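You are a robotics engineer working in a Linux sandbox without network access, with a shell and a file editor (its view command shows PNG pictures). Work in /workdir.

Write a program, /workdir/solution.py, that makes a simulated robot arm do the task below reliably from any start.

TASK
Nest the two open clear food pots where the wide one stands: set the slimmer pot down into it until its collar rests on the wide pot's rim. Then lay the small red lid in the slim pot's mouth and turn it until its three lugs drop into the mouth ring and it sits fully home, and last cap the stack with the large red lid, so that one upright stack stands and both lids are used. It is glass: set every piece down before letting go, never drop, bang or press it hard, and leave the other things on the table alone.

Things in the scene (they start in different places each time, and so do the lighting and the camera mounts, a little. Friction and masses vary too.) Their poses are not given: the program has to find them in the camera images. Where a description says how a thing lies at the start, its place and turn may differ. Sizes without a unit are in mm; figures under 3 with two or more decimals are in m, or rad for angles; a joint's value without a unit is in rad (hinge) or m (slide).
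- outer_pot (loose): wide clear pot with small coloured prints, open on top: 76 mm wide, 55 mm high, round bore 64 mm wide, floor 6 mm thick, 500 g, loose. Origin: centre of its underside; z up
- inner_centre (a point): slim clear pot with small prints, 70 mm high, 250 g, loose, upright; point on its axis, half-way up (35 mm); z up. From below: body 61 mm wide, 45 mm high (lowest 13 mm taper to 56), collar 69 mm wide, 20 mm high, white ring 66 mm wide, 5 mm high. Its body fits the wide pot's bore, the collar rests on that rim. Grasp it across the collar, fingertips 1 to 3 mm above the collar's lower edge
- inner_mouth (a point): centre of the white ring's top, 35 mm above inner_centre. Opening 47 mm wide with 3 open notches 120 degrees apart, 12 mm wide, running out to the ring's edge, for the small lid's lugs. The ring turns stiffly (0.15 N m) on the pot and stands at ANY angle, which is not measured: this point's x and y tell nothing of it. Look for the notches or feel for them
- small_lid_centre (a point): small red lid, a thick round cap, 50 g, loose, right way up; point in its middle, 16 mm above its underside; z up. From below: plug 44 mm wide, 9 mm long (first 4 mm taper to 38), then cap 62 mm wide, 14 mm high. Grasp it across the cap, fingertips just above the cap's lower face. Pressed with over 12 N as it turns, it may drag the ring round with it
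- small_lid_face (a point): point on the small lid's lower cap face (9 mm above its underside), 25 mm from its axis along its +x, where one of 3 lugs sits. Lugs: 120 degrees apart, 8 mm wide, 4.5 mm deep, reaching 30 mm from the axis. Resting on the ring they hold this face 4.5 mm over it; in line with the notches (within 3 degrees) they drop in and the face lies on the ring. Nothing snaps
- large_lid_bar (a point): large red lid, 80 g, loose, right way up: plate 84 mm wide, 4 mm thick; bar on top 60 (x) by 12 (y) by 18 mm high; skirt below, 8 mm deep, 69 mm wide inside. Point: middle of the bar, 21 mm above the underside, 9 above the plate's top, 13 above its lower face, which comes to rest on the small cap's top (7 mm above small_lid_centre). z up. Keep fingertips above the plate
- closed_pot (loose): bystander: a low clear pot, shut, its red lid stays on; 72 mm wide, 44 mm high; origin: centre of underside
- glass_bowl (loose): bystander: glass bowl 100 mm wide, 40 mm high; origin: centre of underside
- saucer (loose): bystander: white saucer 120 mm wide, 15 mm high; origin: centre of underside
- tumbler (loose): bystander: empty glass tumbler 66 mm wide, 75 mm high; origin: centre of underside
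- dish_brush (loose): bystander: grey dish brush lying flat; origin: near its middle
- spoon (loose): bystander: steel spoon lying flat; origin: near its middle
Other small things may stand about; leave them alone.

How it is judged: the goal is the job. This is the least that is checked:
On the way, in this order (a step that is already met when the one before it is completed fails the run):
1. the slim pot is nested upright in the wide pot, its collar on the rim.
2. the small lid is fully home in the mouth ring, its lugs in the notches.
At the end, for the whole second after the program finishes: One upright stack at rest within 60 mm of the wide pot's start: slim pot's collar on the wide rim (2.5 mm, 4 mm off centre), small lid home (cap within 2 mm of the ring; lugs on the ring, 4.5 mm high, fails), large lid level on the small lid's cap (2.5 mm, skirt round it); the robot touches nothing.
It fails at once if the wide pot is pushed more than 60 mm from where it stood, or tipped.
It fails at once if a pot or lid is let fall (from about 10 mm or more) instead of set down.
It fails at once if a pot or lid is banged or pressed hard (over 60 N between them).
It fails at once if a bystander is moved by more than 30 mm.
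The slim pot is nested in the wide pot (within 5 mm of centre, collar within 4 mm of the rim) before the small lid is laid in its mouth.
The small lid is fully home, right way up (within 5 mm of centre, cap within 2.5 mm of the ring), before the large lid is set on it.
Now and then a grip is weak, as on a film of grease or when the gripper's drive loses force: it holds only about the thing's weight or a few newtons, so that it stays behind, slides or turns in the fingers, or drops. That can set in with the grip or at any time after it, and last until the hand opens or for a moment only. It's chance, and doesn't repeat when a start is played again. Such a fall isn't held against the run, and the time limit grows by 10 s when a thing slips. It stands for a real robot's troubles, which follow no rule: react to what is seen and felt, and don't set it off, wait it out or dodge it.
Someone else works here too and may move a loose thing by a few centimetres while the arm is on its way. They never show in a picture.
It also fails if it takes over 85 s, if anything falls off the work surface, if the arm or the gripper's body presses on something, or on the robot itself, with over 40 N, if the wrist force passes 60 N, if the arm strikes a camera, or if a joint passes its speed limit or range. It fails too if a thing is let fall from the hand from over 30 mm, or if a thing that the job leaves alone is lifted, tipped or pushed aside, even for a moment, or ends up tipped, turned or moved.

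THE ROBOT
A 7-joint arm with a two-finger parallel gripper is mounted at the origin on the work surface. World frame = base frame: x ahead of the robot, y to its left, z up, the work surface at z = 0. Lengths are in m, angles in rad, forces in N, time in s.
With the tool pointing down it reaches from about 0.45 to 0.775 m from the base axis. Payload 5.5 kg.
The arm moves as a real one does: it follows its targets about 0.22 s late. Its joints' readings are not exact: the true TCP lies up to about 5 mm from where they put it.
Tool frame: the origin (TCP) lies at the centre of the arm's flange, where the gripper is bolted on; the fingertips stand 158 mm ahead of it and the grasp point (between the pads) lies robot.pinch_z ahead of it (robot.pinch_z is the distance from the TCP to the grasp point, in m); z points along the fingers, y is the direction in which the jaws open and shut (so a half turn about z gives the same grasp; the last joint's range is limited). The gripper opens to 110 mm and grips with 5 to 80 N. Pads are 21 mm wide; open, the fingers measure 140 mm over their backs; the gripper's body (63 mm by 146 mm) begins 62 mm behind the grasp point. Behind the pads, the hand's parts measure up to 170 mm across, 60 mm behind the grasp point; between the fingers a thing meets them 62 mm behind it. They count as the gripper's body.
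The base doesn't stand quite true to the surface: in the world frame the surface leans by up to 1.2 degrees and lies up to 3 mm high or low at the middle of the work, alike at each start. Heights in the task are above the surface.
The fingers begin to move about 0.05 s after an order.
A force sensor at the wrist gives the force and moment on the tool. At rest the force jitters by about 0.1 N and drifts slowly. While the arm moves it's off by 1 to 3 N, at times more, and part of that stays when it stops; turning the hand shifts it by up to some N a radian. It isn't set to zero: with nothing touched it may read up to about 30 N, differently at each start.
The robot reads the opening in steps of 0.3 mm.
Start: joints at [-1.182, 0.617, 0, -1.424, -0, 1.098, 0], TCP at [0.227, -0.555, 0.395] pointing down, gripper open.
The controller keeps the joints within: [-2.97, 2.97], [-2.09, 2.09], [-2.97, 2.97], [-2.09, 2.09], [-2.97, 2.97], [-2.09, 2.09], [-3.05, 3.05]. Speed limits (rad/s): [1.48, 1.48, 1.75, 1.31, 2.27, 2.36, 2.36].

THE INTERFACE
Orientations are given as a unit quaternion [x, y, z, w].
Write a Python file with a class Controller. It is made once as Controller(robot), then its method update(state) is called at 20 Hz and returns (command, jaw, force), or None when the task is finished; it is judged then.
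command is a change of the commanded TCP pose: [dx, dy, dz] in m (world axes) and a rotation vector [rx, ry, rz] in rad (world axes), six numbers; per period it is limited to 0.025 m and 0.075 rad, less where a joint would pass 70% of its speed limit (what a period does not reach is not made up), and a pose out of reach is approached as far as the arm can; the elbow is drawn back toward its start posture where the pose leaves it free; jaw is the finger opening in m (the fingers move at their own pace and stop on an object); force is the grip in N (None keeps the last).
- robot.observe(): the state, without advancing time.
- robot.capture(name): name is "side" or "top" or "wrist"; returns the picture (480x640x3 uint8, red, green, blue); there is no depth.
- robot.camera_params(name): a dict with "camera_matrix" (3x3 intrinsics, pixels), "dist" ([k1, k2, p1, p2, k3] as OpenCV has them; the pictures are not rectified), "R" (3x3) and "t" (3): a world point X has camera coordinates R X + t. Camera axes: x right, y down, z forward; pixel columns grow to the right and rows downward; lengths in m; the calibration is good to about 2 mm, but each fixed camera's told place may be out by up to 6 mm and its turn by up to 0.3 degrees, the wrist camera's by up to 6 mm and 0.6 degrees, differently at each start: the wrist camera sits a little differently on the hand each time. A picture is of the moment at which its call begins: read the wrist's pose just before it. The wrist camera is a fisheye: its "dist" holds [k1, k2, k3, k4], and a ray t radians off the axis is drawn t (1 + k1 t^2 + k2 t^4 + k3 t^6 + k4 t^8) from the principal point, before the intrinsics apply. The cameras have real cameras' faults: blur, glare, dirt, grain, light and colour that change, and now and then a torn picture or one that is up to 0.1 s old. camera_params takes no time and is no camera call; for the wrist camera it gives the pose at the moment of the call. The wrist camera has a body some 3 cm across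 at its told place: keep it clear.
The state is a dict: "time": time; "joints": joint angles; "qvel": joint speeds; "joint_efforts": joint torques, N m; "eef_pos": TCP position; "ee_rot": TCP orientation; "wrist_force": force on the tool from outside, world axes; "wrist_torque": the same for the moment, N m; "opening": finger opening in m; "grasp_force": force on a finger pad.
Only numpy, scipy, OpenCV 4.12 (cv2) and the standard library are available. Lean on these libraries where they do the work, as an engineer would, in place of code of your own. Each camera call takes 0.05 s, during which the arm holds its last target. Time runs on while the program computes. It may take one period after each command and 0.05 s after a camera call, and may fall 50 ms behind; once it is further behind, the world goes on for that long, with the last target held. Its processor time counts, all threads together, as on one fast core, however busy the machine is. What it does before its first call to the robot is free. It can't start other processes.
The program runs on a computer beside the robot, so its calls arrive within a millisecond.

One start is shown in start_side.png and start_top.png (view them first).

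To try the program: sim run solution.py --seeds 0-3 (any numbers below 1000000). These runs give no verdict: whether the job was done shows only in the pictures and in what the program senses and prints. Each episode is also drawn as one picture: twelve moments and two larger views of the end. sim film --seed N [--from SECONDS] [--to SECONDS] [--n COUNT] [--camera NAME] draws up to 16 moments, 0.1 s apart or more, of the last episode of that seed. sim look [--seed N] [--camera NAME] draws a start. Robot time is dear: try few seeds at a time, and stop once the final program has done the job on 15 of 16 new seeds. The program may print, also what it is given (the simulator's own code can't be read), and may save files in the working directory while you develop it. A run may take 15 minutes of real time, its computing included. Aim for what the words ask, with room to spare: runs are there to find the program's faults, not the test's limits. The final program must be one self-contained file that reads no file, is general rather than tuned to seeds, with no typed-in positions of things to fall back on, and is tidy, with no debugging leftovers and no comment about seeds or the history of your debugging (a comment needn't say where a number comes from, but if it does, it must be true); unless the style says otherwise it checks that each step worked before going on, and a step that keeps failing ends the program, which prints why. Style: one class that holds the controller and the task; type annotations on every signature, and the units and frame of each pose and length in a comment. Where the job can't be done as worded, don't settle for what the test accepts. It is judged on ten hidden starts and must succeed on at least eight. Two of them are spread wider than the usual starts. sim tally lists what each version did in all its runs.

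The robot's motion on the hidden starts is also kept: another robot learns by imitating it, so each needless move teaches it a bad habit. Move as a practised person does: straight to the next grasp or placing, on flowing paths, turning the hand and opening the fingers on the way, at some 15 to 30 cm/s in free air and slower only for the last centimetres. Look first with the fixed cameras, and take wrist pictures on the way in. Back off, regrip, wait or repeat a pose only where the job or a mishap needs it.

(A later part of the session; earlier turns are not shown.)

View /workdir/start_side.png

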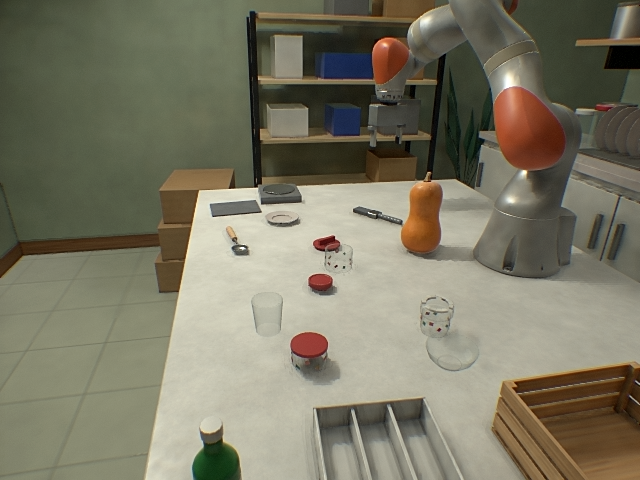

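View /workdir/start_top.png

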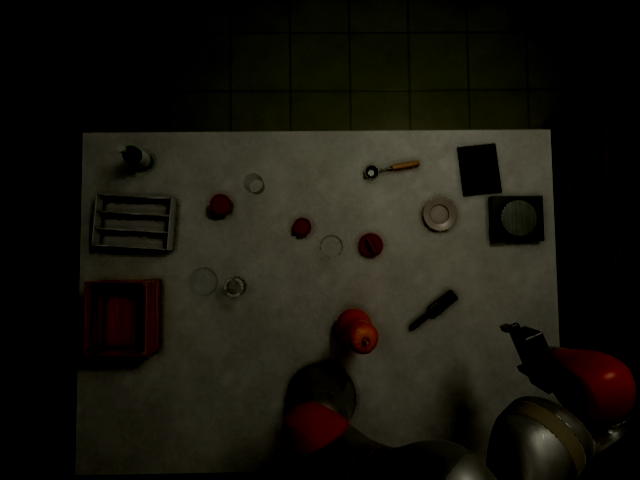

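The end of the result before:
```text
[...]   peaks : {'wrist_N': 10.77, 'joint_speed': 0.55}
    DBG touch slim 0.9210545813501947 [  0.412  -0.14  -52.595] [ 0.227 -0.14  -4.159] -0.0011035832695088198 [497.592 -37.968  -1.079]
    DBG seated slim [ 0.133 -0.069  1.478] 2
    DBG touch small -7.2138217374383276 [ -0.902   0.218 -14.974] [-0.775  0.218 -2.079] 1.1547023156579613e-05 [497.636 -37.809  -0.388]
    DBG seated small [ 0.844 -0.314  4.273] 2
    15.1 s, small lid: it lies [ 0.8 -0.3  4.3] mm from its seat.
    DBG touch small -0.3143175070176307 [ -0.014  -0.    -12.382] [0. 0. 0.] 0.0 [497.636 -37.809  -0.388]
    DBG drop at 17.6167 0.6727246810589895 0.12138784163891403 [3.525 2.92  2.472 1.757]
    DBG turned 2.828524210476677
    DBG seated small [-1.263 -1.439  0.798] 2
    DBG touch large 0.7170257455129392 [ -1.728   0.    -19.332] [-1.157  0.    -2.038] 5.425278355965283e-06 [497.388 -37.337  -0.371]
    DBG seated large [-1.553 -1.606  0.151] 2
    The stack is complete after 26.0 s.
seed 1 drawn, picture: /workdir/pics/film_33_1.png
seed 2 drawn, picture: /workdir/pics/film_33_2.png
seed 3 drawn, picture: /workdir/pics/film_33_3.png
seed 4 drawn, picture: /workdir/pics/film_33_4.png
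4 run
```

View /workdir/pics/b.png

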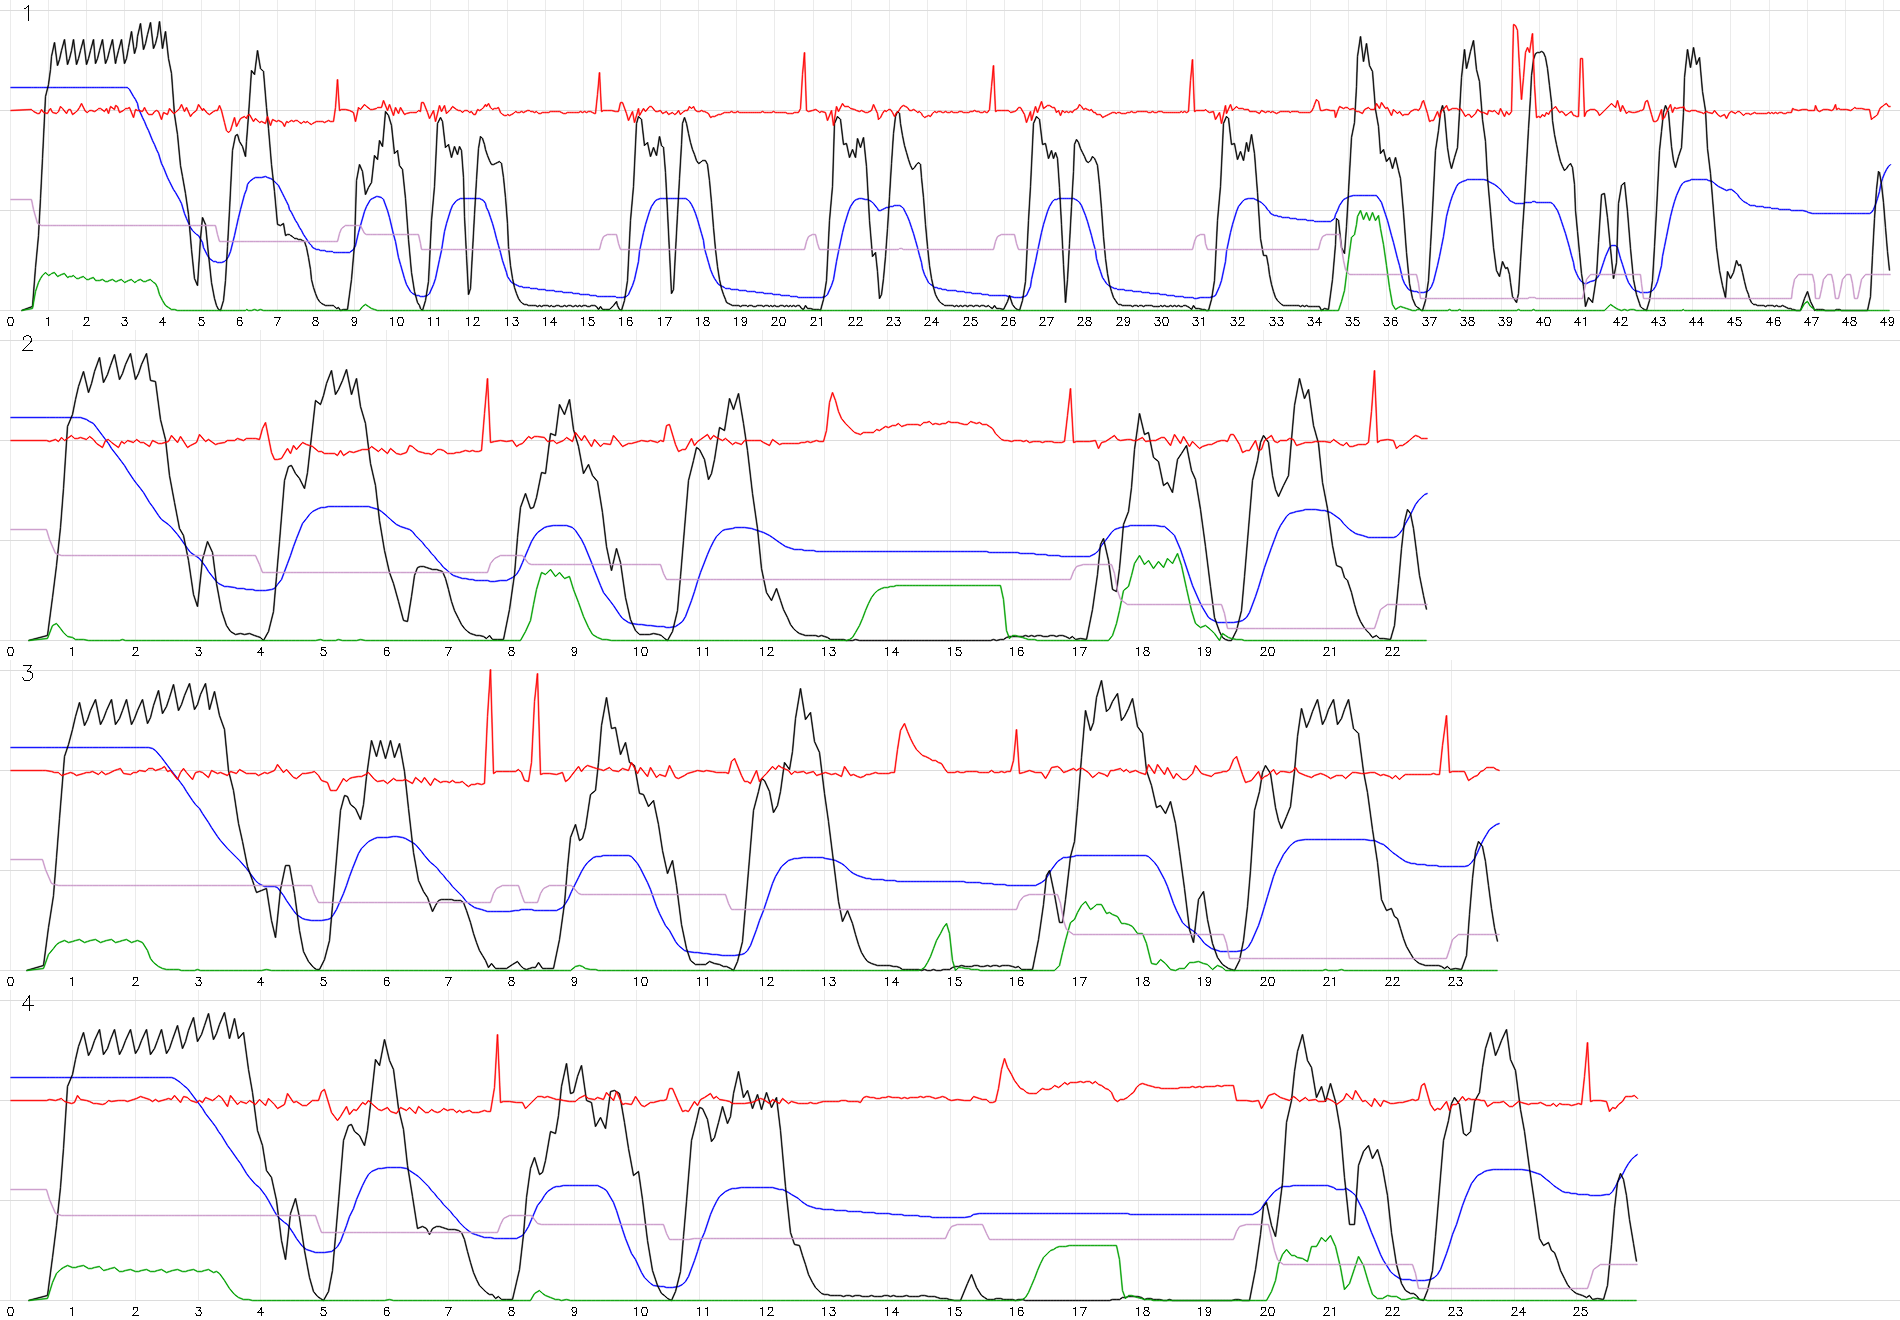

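```bash
cd /workdir; python3 dev/tr.py 4 12.4 20 | awk 'NR%2'; python3 dev/show.py 4 4.5 13;  cp pics/a.png pics/c.png; python3 dev/show.py 1 10 13.3
```

View /workdir/pics/a.png

View /workdir/pics/c.png

```text
12.42 _place/_travel/_steer        [506.09 -34.96 107.88] ref 98.08 yaw -16.4/-16.3 fz -3.43 [-8.59 -2.19] tz 0.010 op 61.8 g 7.0
12.57 _place/_lower/_steer         [500.56 -37.6  101.72] ref 93.14 yaw -16.3/-16.3 fz -3.25 [-7.77 -1.51] tz 0.001 op 61.8 g 7.0
12.67 _place/_lower/_steer         [499.34 -38.08  96.89] ref 91.89 yaw -16.3/-16.3 fz -3.19 [-7.11 -1.16] tz 0.004 op 61.8 g 7.0
12.77 _place/_lower/_steer         [498.89 -38.22  93.87] ref 91.28 yaw -16.3/-16.3 fz -3.17 [-7.01 -1.33] tz 0.010 op 61.8 g 7.0
12.87 _place/_lower/_steer         [498.75 -38.24  92.29] ref 90.83 yaw -16.3/-16.3 fz -3.27 [-7.09 -1.3 ] tz 0.008 op 61.8 g 7.0
12.97 _place/_lower/_steer         [498.7  -38.3   91.44] ref 90.38 yaw -16.3/-16.3 fz -2.74 [-7.23 -1.31] tz 0.010 op 61.8 g 7.0
13.07 _place/_lower/_steer         [498.69 -38.3   90.86] ref 89.93 yaw -16.3/-16.3 fz -2.93 [-7.21 -1.3 ] tz 0.016 op 61.8 g 7.0
13.17 _place/_lower/_steer         [498.68 -38.32  90.36] ref 89.48 yaw -16.3/-16.3 fz -2.83 [-7.22 -1.14] tz 0.021 op 61.8 g 7.0
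13.27 _place/_lower/_steer         [498.68 -38.32  89.89] ref 89.03 yaw -16.3/-16.3 fz -2.53 [-7.18 -1.08] tz 0.014 op 61.8 g 7.0
13.37 _place/_lower/_steer         [498.68 -38.31  89.44] ref 88.58 yaw -16.3/-16.3 fz -2.72 [-7.14 -0.92] tz 0.009 op 61.8 g 7.0
13.47 _place/_lower/_steer         [498.69 -38.32  88.99] ref 88.13 yaw -16.3/-16.3 fz -2.76 [-6.96 -1.13] tz 0.012 op 61.8 g 7.0
13.57 _place/_lower/_steer         [498.68 -38.32  88.53] ref 87.68 yaw -16.3/-16.3 fz -2.95 [-7.01 -1.12] tz 0.015 op 61.8 g 7.0
13.67 _place/_lower/_steer         [498.7  -38.31  88.1 ] ref 87.23 yaw -16.3/-16.3 fz -1.53 [-7.1  -0.92] tz 0.020 op 61.8 g 7.0
13.77 _place/_lower/_steer         [498.71 -38.31  87.66] ref 86.78 yaw -16.3/-16.3 fz -1.91 [-7.25 -1.12] tz 0.013 op 61.8 g 7.0
13.87 _place/_lower/_steer         [498.71 -38.32  87.21] ref 86.33 yaw -16.3/-16.3 fz -2.08 [-6.88 -1.17] tz 0.021 op 61.8 g 7.0
13.97 _place/_lower/_steer         [498.71 -38.32  86.76] ref 85.88 yaw -16.3/-16.3 fz -1.76 [-6.87 -1.02] tz 0.019 op 61.8 g 7.0
14.07 _place/_lower/_steer         [498.72 -38.33  86.32] ref 85.43 yaw -16.3/-16.3 fz -1.69 [-6.76 -1.17] tz 0.003 op 61.8 g 7.0
14.17 _place/_lower/_steer         [498.71 -38.31  85.86] ref 84.98 yaw -16.3/-16.3 fz -1.77 [-6.77 -1.22] tz 0.014 op 61.8 g 7.0
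14.27 _place/_lower/_steer         [498.71 -38.33  85.41] ref 84.53 yaw -16.3/-16.3 fz -1.90 [-6.89 -0.9 ] tz 0.015 op 61.8 g 7.0
14.37 _place/_lower/_steer         [498.71 -38.31  84.96] ref 84.08 yaw -16.3/-16.3 fz -1.71 [-6.93 -1.18] tz 0.007 op 61.8 g 7.0
14.47 _place/_lower/_steer         [498.71 -38.31  84.51] ref 83.63 yaw -16.3/-16.3 fz -1.72 [-6.98 -1.23] tz -0.001 op 61.8 g 7.0
14.57 _place/_lower/_steer         [498.71 -38.32  84.06] ref 83.18 yaw -16.3/-16.3 fz -1.72 [-6.96 -1.17] tz 0.024 op 61.8 g 7.0
14.67 _place/_lower/_steer         [498.72 -38.32  83.61] ref 82.81 yaw -16.3/-16.3 fz -1.68 [-6.88 -0.93] tz 0.002 op 61.8 g 7.0
14.77 _place/_lower/_steer         [498.71 -38.31  83.17] ref 82.67 yaw -16.3/-16.3 fz -1.96 [-6.86 -1.31] tz 0.021 op 61.8 g 7.0
14.87 _place/_open/_steer          [498.71 -38.31  82.87] ref 82.61 yaw -16.3/-16.3 fz -1.62 [-6.92 -1.21] tz 0.023 op 61.8 g 7.0
14.97 _place/_open/_steer          [498.7  -38.32  82.71] ref 82.58 yaw -16.3/-16.3 fz -2.36 [-7.02 -1.31] tz -0.002 op 69.4 g 0.0
15.12 _pick/_travel/_steer         [498.7  -38.33  82.61] ref 86.42 yaw -16.3/-16.3 fz -2.31 [-7.05 -1.35] tz 0.016 op 75.8 g 0.0
15.32 _pick/_travel/_steer         [498.55 -38.24  84.26] ref 87.27 yaw -16.3/-16.3 fz -2.53 [-6.79 -1.29] tz 0.012 op 76.1 g 0.0
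15.47 _pick                        [498.53 -38.16  86.8 ] ref 87.34 yaw -16.3/-16.3 fz -2.00 [-7.32 -1.07] tz 0.025 op 76.1 g 0.0
15.57 _pick                        [498.47 -38.14  87.2 ] ref 87.34 yaw -16.3/-16.3 fz -2.36 [-7.1  -1.43] tz 0.005 op 66.9 g 0.0
15.67 _place/_lower/_steer         [498.45 -38.15  87.29] ref 86.89 yaw -16.3/-16.3 fz -2.96 [-6.96 -1.27] tz -0.002 op 61.5 g 15.0
15.77 _place/_turn_home            [498.47 -38.14  87.18] ref 87.18 yaw -16.3/-16.3 fz 0.56 [-7.42 -1.33] tz -0.001 op 61.5 g 15.0
15.87 _place/_turn_home            [498.53 -38.14  87.03] ref 87.18 yaw -16.3/-16.3 fz 7.82 [-8.95 -1.14] tz -0.005 op 61.5 g 15.0
15.97 _place/_turn_home            [498.48 -38.14  87.11] ref 87.18 yaw -16.3/-16.3 fz 3.90 [-8.77 -1.11] tz 0.004 op 61.5 g 15.0
16.07 _place/_turn_home            [498.46 -38.14  87.16] ref 87.17 yaw -16.3/-16.0 fz 1.34 [-8.14 -1.18] tz -0.003 op 61.5 g 15.0
16.17 _place/_turn_home            [498.45 -38.16  87.18] ref 87.15 yaw -16.3/-14.6 fz 0.18 [-7.99 -1.38] tz -0.025 op 61.5 g 15.0
16.27 _place/_turn_home            [498.47 -38.15  87.19] ref 87.12 yaw -16.0/-12.0 fz -0.88 [-7.59 -1.64] tz -0.037 op 61.5 g 15.0
16.37 _place/_turn_home            [498.48 -38.13  87.18] ref 87.09 yaw -14.9/-8.9 fz -0.76 [-7.11 -1.61] tz -0.039 op 61.5 g 15.0
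16.47 _place/_turn_home            [498.49 -38.13  87.17] ref 87.06 yaw -13.0/-5.7 fz 0.32 [-7.3  -1.37] tz -0.015 op 61.5 g 15.0
16.57 _place/_turn_home            [498.49 -38.14  87.15] ref 87.04 yaw -10.4/-2.6 fz 0.21 [-6.79 -1.62] tz -0.034 op 61.5 g 15.0
16.67 _place/_turn_home            [498.51 -38.14  87.14] ref 87.02 yaw -7.5/0.6 fz 1.16 [-6.63 -1.54] tz -0.028 op 61.5 g 15.0
16.77 _place/_turn_home            [498.51 -38.15  87.12] ref 87.00 yaw -4.5/3.7 fz 1.26 [-6.38 -1.26] tz -0.028 op 61.5 g 15.0
16.87 _place/_turn_home            [498.52 -38.14  87.1 ] ref 86.99 yaw -1.4/6.9 fz 1.54 [-6.87 -1.07] tz -0.036 op 61.5 g 15.0
16.97 _place/_turn_home            [498.53 -38.14  87.09] ref 86.97 yaw 1.7/10.0 fz 2.03 [-6.81 -1.28] tz -0.036 op 61.5 g 15.0
17.07 _place/_turn_home            [498.54 -38.15  87.08] ref 86.96 yaw 4.9/13.2 fz 2.09 [-6.28 -0.98] tz -0.024 op 61.5 g 15.0
17.17 _place/_turn_home            [498.53 -38.15  87.07] ref 86.95 yaw 8.0/16.3 fz 2.09 [-6.77 -1.15] tz -0.025 op 61.5 g 15.0
17.27 _place/_turn_home            [498.54 -38.14  87.06] ref 86.94 yaw 11.2/19.5 fz 1.68 [-6.56 -1.48] tz 0.001 op 61.5 g 15.0
17.37 _place/_turn_home            [498.55 -38.14  87.04] ref 86.93 yaw 14.3/22.6 fz 1.56 [-6.13 -1.05] tz -0.009 op 61.5 g 15.0
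17.47 _place/_turn_home            [498.54 -38.14  87.02] ref 86.91 yaw 17.5/25.8 fz 0.55 [-5.63 -1.59] tz 0.004 op 61.5 g 15.0
17.57 _place/_turn_home            [498.53 -38.13  86.99] ref 86.88 yaw 20.6/28.9 fz -0.61 [-5.84 -0.87] tz 0.028 op 61.5 g 15.0
17.67 _place/_turn_home/_lower/_st [498.47 -38.13  86.92] ref 86.43 yaw 23.8/24.5 fz -2.76 [-5.34 -0.93] tz 0.058 op 61.5 g 15.0
17.77 _place/_turn_home/_lower/_st [498.46 -38.15  86.73] ref 85.98 yaw 25.2/24.5 fz -2.43 [-5.54 -1.11] tz 0.050 op 61.5 g 15.0
17.87 _place/_turn_home/_lower/_st [498.45 -38.14  86.37] ref 85.53 yaw 25.0/24.5 fz -1.15 [-6.23 -0.96] tz 0.070 op 61.5 g 15.0
17.97 _place/_turn_home            [498.44 -38.12  85.97] ref 85.97 yaw 24.8/24.5 fz 0.62 [-7.   -1.01] tz 0.084 op 61.5 g 15.0
18.07 _place/_turn_home            [498.41 -38.14  85.62] ref 85.97 yaw 24.6/24.5 fz 1.65 [-7.47 -1.22] tz 0.080 op 61.5 g 15.0
18.17 _place/_turn_home            [498.42 -38.12  85.74] ref 85.97 yaw 24.6/24.5 fz 1.11 [-7.12 -1.12] tz 0.065 op 61.5 g 15.0
18.27 _place/_turn_home            [498.42 -38.11  85.88] ref 85.96 yaw 24.5/24.5 fz 0.64 [-7.13 -1.32] tz 0.072 op 61.5 g 15.0
18.37 _place/_turn_home            [498.42 -38.12  85.95] ref 85.94 yaw 24.5/24.5 fz 0.46 [-7.07 -1.33] tz 0.068 op 61.5 g 15.0
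18.47 _place/_turn_home            [498.43 -38.14  85.98] ref 85.92 yaw 24.5/24.5 fz 0.46 [-6.99 -1.18] tz 0.068 op 61.5 g 15.0
18.57 _place/_turn_home            [498.42 -38.13  85.98] ref 85.89 yaw 24.5/24.5 fz 0.43 [-6.99 -1.35] tz 0.064 op 61.5 g 15.0
18.67 _place/_turn_home            [498.42 -38.12  85.97] ref 85.87 yaw 24.5/24.5 fz 0.60 [-7.07 -1.11] tz 0.077 op 61.5 g 15.0
18.77 _place/_turn_home            [498.41 -38.12  85.95] ref 85.85 yaw 24.5/24.5 fz 0.78 [-7.12 -1.2 ] tz 0.073 op 61.5 g 15.0
18.87 _place/_turn_home            [498.42 -38.12  85.93] ref 85.83 yaw 24.5/24.5 fz 0.84 [-7.14 -1.28] tz 0.078 op 61.5 g 15.0
18.97 _place/_turn_home            [498.42 -38.12  85.91] ref 85.81 yaw 24.5/24.5 fz 0.83 [-7.12 -1.21] tz 0.076 op 61.5 g 15.0
19.07 _place/_turn_home            [498.43 -38.13  85.9 ] ref 85.79 yaw 24.5/24.5 fz 1.01 [-7.19 -1.16] tz 0.074 op 61.5 g 15.0
19.17 _place/_turn_home            [498.42 -38.13  85.88] ref 85.77 yaw 24.5/24.5 fz 1.00 [-7.29 -1.22] tz 0.074 op 61.5 g 15.0
19.27 _place/_turn_home            [498.42 -38.12  85.85] ref 85.76 yaw 24.5/24.5 fz 1.10 [-7.27 -1.37] tz 0.084 op 61.5 g 15.0
19.37 _place/_turn_home            [498.42 -38.12  85.84] ref 85.74 yaw 24.5/24.5 fz 1.08 [-7.21 -1.23] tz 0.081 op 61.5 g 15.0
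19.47 _place/_open/_steer          [498.42 -38.13  85.82] ref 85.73 yaw 24.5/24.5 fz 1.19 [-7.39 -1.26] tz 0.070 op 61.5 g 15.0
19.57 _place/_open/_steer          [498.45 -38.13  85.78] ref 85.73 yaw 24.5/24.5 fz -2.53 [-6.08 -1.21] tz 0.065 op 69.1 g 0.0
19.72 _pick/_travel/_steer         [498.44 -38.13  85.74] ref 92.73 yaw 24.5/24.5 fz -2.49 [-6.08 -1.11] tz 0.051 op 75.8 g 0.0
19.92 _pick/_travel/_steer         [498.34 -38.13  88.79] ref 106.94 yaw 24.5/24.5 fz -2.60 [-5.97 -1.08] tz 0.064 op 76.1 g 0.0
4.57 slim [583.4 115.7  61.9] v102 [583.9 114.9   0.3 221.3   0. ] n6 | None - 0.031
4.72 slim [583.5 115.4  51.1] v50 [584.2 114.8   0.7 220.7  -0. ] n7 | None - 0.021
5.02 wide [583.8 115.1  48.1] v0 [497.7 -38.4  -0.9  17.6   0. ] n4 | slim [ -0.4  -0.1 -49.  238.7   0.1] n6 0.035
5.27 wide [583.6 115.   58.8] v99 [499.3 -36.7   1.5  16.8  -0. ] n5 | slim [  0.1  -0.2 -52.8 236.7   0.1] n7 0.022
5.52 wide [583.7 113.7 100.7] v169 [496.4 -40.3   8.3  16.6  -0. ] n10 | slim [  0.3  -0.  -53.2 235.9  -0.1] n7 0.025
5.77 wide [573.6  86.4 128.5] v196 [493.2 -49.4   2.7  16.6  -0. ] n11 | slim [  0.1   0.  -53.3 235.6  -0. ] n7 0.027
5.92 wide [559.5  53.7 132.3] v235 [493.8 -45.2  -2.2  16.3  -0. ] n8 | slim [  0.2  -0.1 -53.2 235.5  -0. ] n7 0.020
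6.07 wide [541.5  20.1 133.2] v240 [497.5 -37.5  -1.4  16.5  -0. ] n5 | slim [  0.3  -0.1 -53.  235.3  -0. ] n7 0.024
6.22 wide [523.5  -7.2 133.1] v192 - | slim [  0.1  -0.2 -53.4 235.1   0. ] n5 0.032
6.37 wide [508.9 -25.8 130.4] v135 [497.3 -37.4  -1.7  16.7  -0. ] n7 | slim [  0.4  -0.1 -52.6 235.5  -0.1] n6 0.034
6.52 wide [500.6 -35.  124.2] v72 [494.6 -40.5  -3.7  16.7  -0. ] n6 | slim [  0.5  -0.1 -52.4 235.8  -0.1] n7 0.024
7.87 slim [497.4 -37.7  62.1] v1 [497.8 -38.   10.4 218.3   0. ] n7 | None - 0.015
7.97 slim [497.4 -37.7  62.2] v1 [497.7 -38.   10.4 218.2   0. ] n7 | None - 0.015
8.07 small [497.4 -37.7  62.4] v1 - | None - 0.014
8.32 small [497.5 -37.7  80.5] v132 - | None - 0.014
8.57 small [510.4 -31.1 109.1] v140 [683.9 110.6   1.9  -0.   -0. ] n26 | None - 0.017
8.82 small [549.   -8.7 114.7] v214 [684.9 110.8   1.3  -0.   -0. ] n34 | None - 0.015
9.07 small [594.6  23.2 115. ] v224 [684.8 111.5   0.4  -0.   -0. ] n36 | None - 0.013
9.22 small [620.4  44.6 115.1] v200 [684.6 111.5  -0.1   0.   -0. ] n36 | None - 0.017
9.37 small [641.3  63.9 114.8] v174 [684.3 110.9   0.7   0.   -0. ] n36 | None - 0.010
9.52 small [659.8  82.7 109.8] v172 [684.1 110.7   0.8   0.   -0. ] n36 | None - 0.012
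9.67 small [676.  100.6  90. ] v210 [694.3 122.1 -13.5   0.    0. ] n36 | None - 0.014
9.82 small [682.3 108.3  62.2] v178 [683.6 110.7   0.1   0.   -0. ] n36 | None - 0.014
9.97 small [684.  110.4  41. ] v125 [683.5 110.9   0.2   0.   -0. ] n36 | None - 0.015
10.12 small [684.2 110.9  23. ] v101 [683.8 110.9   0.6   0.    0. ] n31 | None - 0.013
10.27 small [684.1 111.   15.5] v30 [683.7 110.9   0.2   0.   -0. ] n29 | None - 0.012
10.57 wide [683.9 110.9  13.3] v0 - | small [ -0.5  -0.1 -14.   16.3   0. ] n20 0.015
10.82 wide [683.7 110.9  23.8] v99 - | small [ -0.4  -0.  -13.9  16.3   0. ] n21 0.017
11.07 wide [684.1 110.8  68.1] v192 - | small [ -0.5   0.  -14.4  16.3   0. ] n21 0.017
11.32 wide [670.5  95.  103.6] v178 - | small [ -0.9   0.1 -14.6  16.3   0. ] n21 0.015
11.57 wide [638.3  61.  112.2] v207 [500.1 -36.1   0.2  14.6   0. ] n4 | small [ -0.9   0.1 -14.4  16.3   0. ] n21 0.023
11.72 wide [614.2  38.5 112.8] v203 [498.9 -37.4   0.4  16.4   0. ] n4 | small [ -0.8   0.2 -14.5  16.3   0. ] n21 0.022
11.87 wide [590.6  19.  112.9] v192 [492.9 -42.6   0.1  17.9  -0. ] n4 | small [ -0.6   0.2 -14.4  16.3   0. ] n21 0.016
12.02 wide [566.3   1.  112.9] v191 - | small [ -0.8   0.2 -14.6  16.3   0. ] n21 0.016
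12.17 wide [540.9 -15.7 112.7] v193 [497.3 -38.2   0.5  18.1  -0. ] n3 | small [ -1.    0.2 -15.   16.3   0. ] n21 0.024
12.32 wide [516.  -29.9 110.6] v170 [497.4 -38.    0.2  17.3   0. ] n4 | small [ -0.9   0.2 -15.   16.3   0. ] n21 0.023
12.47 wide [503.3 -36.3 106.5] v68 [497.3 -37.5   0.4  16.9  -0. ] n4 | small [ -0.9   0.3 -15.1  16.3   0. ] n21 0.032
10.06 small [663.5 -18.8  68.8] v157 [664.7 -21.1   0.7  -0.   -0. ] n28 | None - 0.016
10.21 small [665.5 -20.3  45.7] v145 [664.4 -21.1   0.3  -0.   -0. ] n36 | None - 0.015
10.36 small [665.7 -20.6  26. ] v112 [664.5 -21.1  -4.   -0.   -0. ] n35 | None - 0.015
10.51 small [665.6 -20.8  17. ] v38 [665.1 -21.1  -0.7  -0.    0. ] n34 | None - 0.017
10.81 wide [665.4 -20.9  14.4] v0 - | small [ -0.9  -0.1 -14.9   6.6   0. ] n27 0.015
10.96 wide [665.2 -20.9  16.8] v29 - | small [ -1.1  -0.  -15.1   6.6   0. ] n28 0.017
11.11 wide [665.3 -20.9  32. ] v124 - | small [ -2.1   0.  -16.4   6.6  -0. ] n29 0.017
11.26 wide [665.7 -20.9  60.4] v193 - | small [ -1.6  -0.  -16.    6.6   0. ] n27 0.021
11.41 wide [662.4 -18.5  87.1] v163 - | small [ -2.9  -0.1 -17.5   6.6  -0. ] n28 0.017
11.56 wide [649.   -9.  104.7] v153 - | small [ -3.8  -0.1 -18.7   6.6  -0. ] n28 0.019
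```

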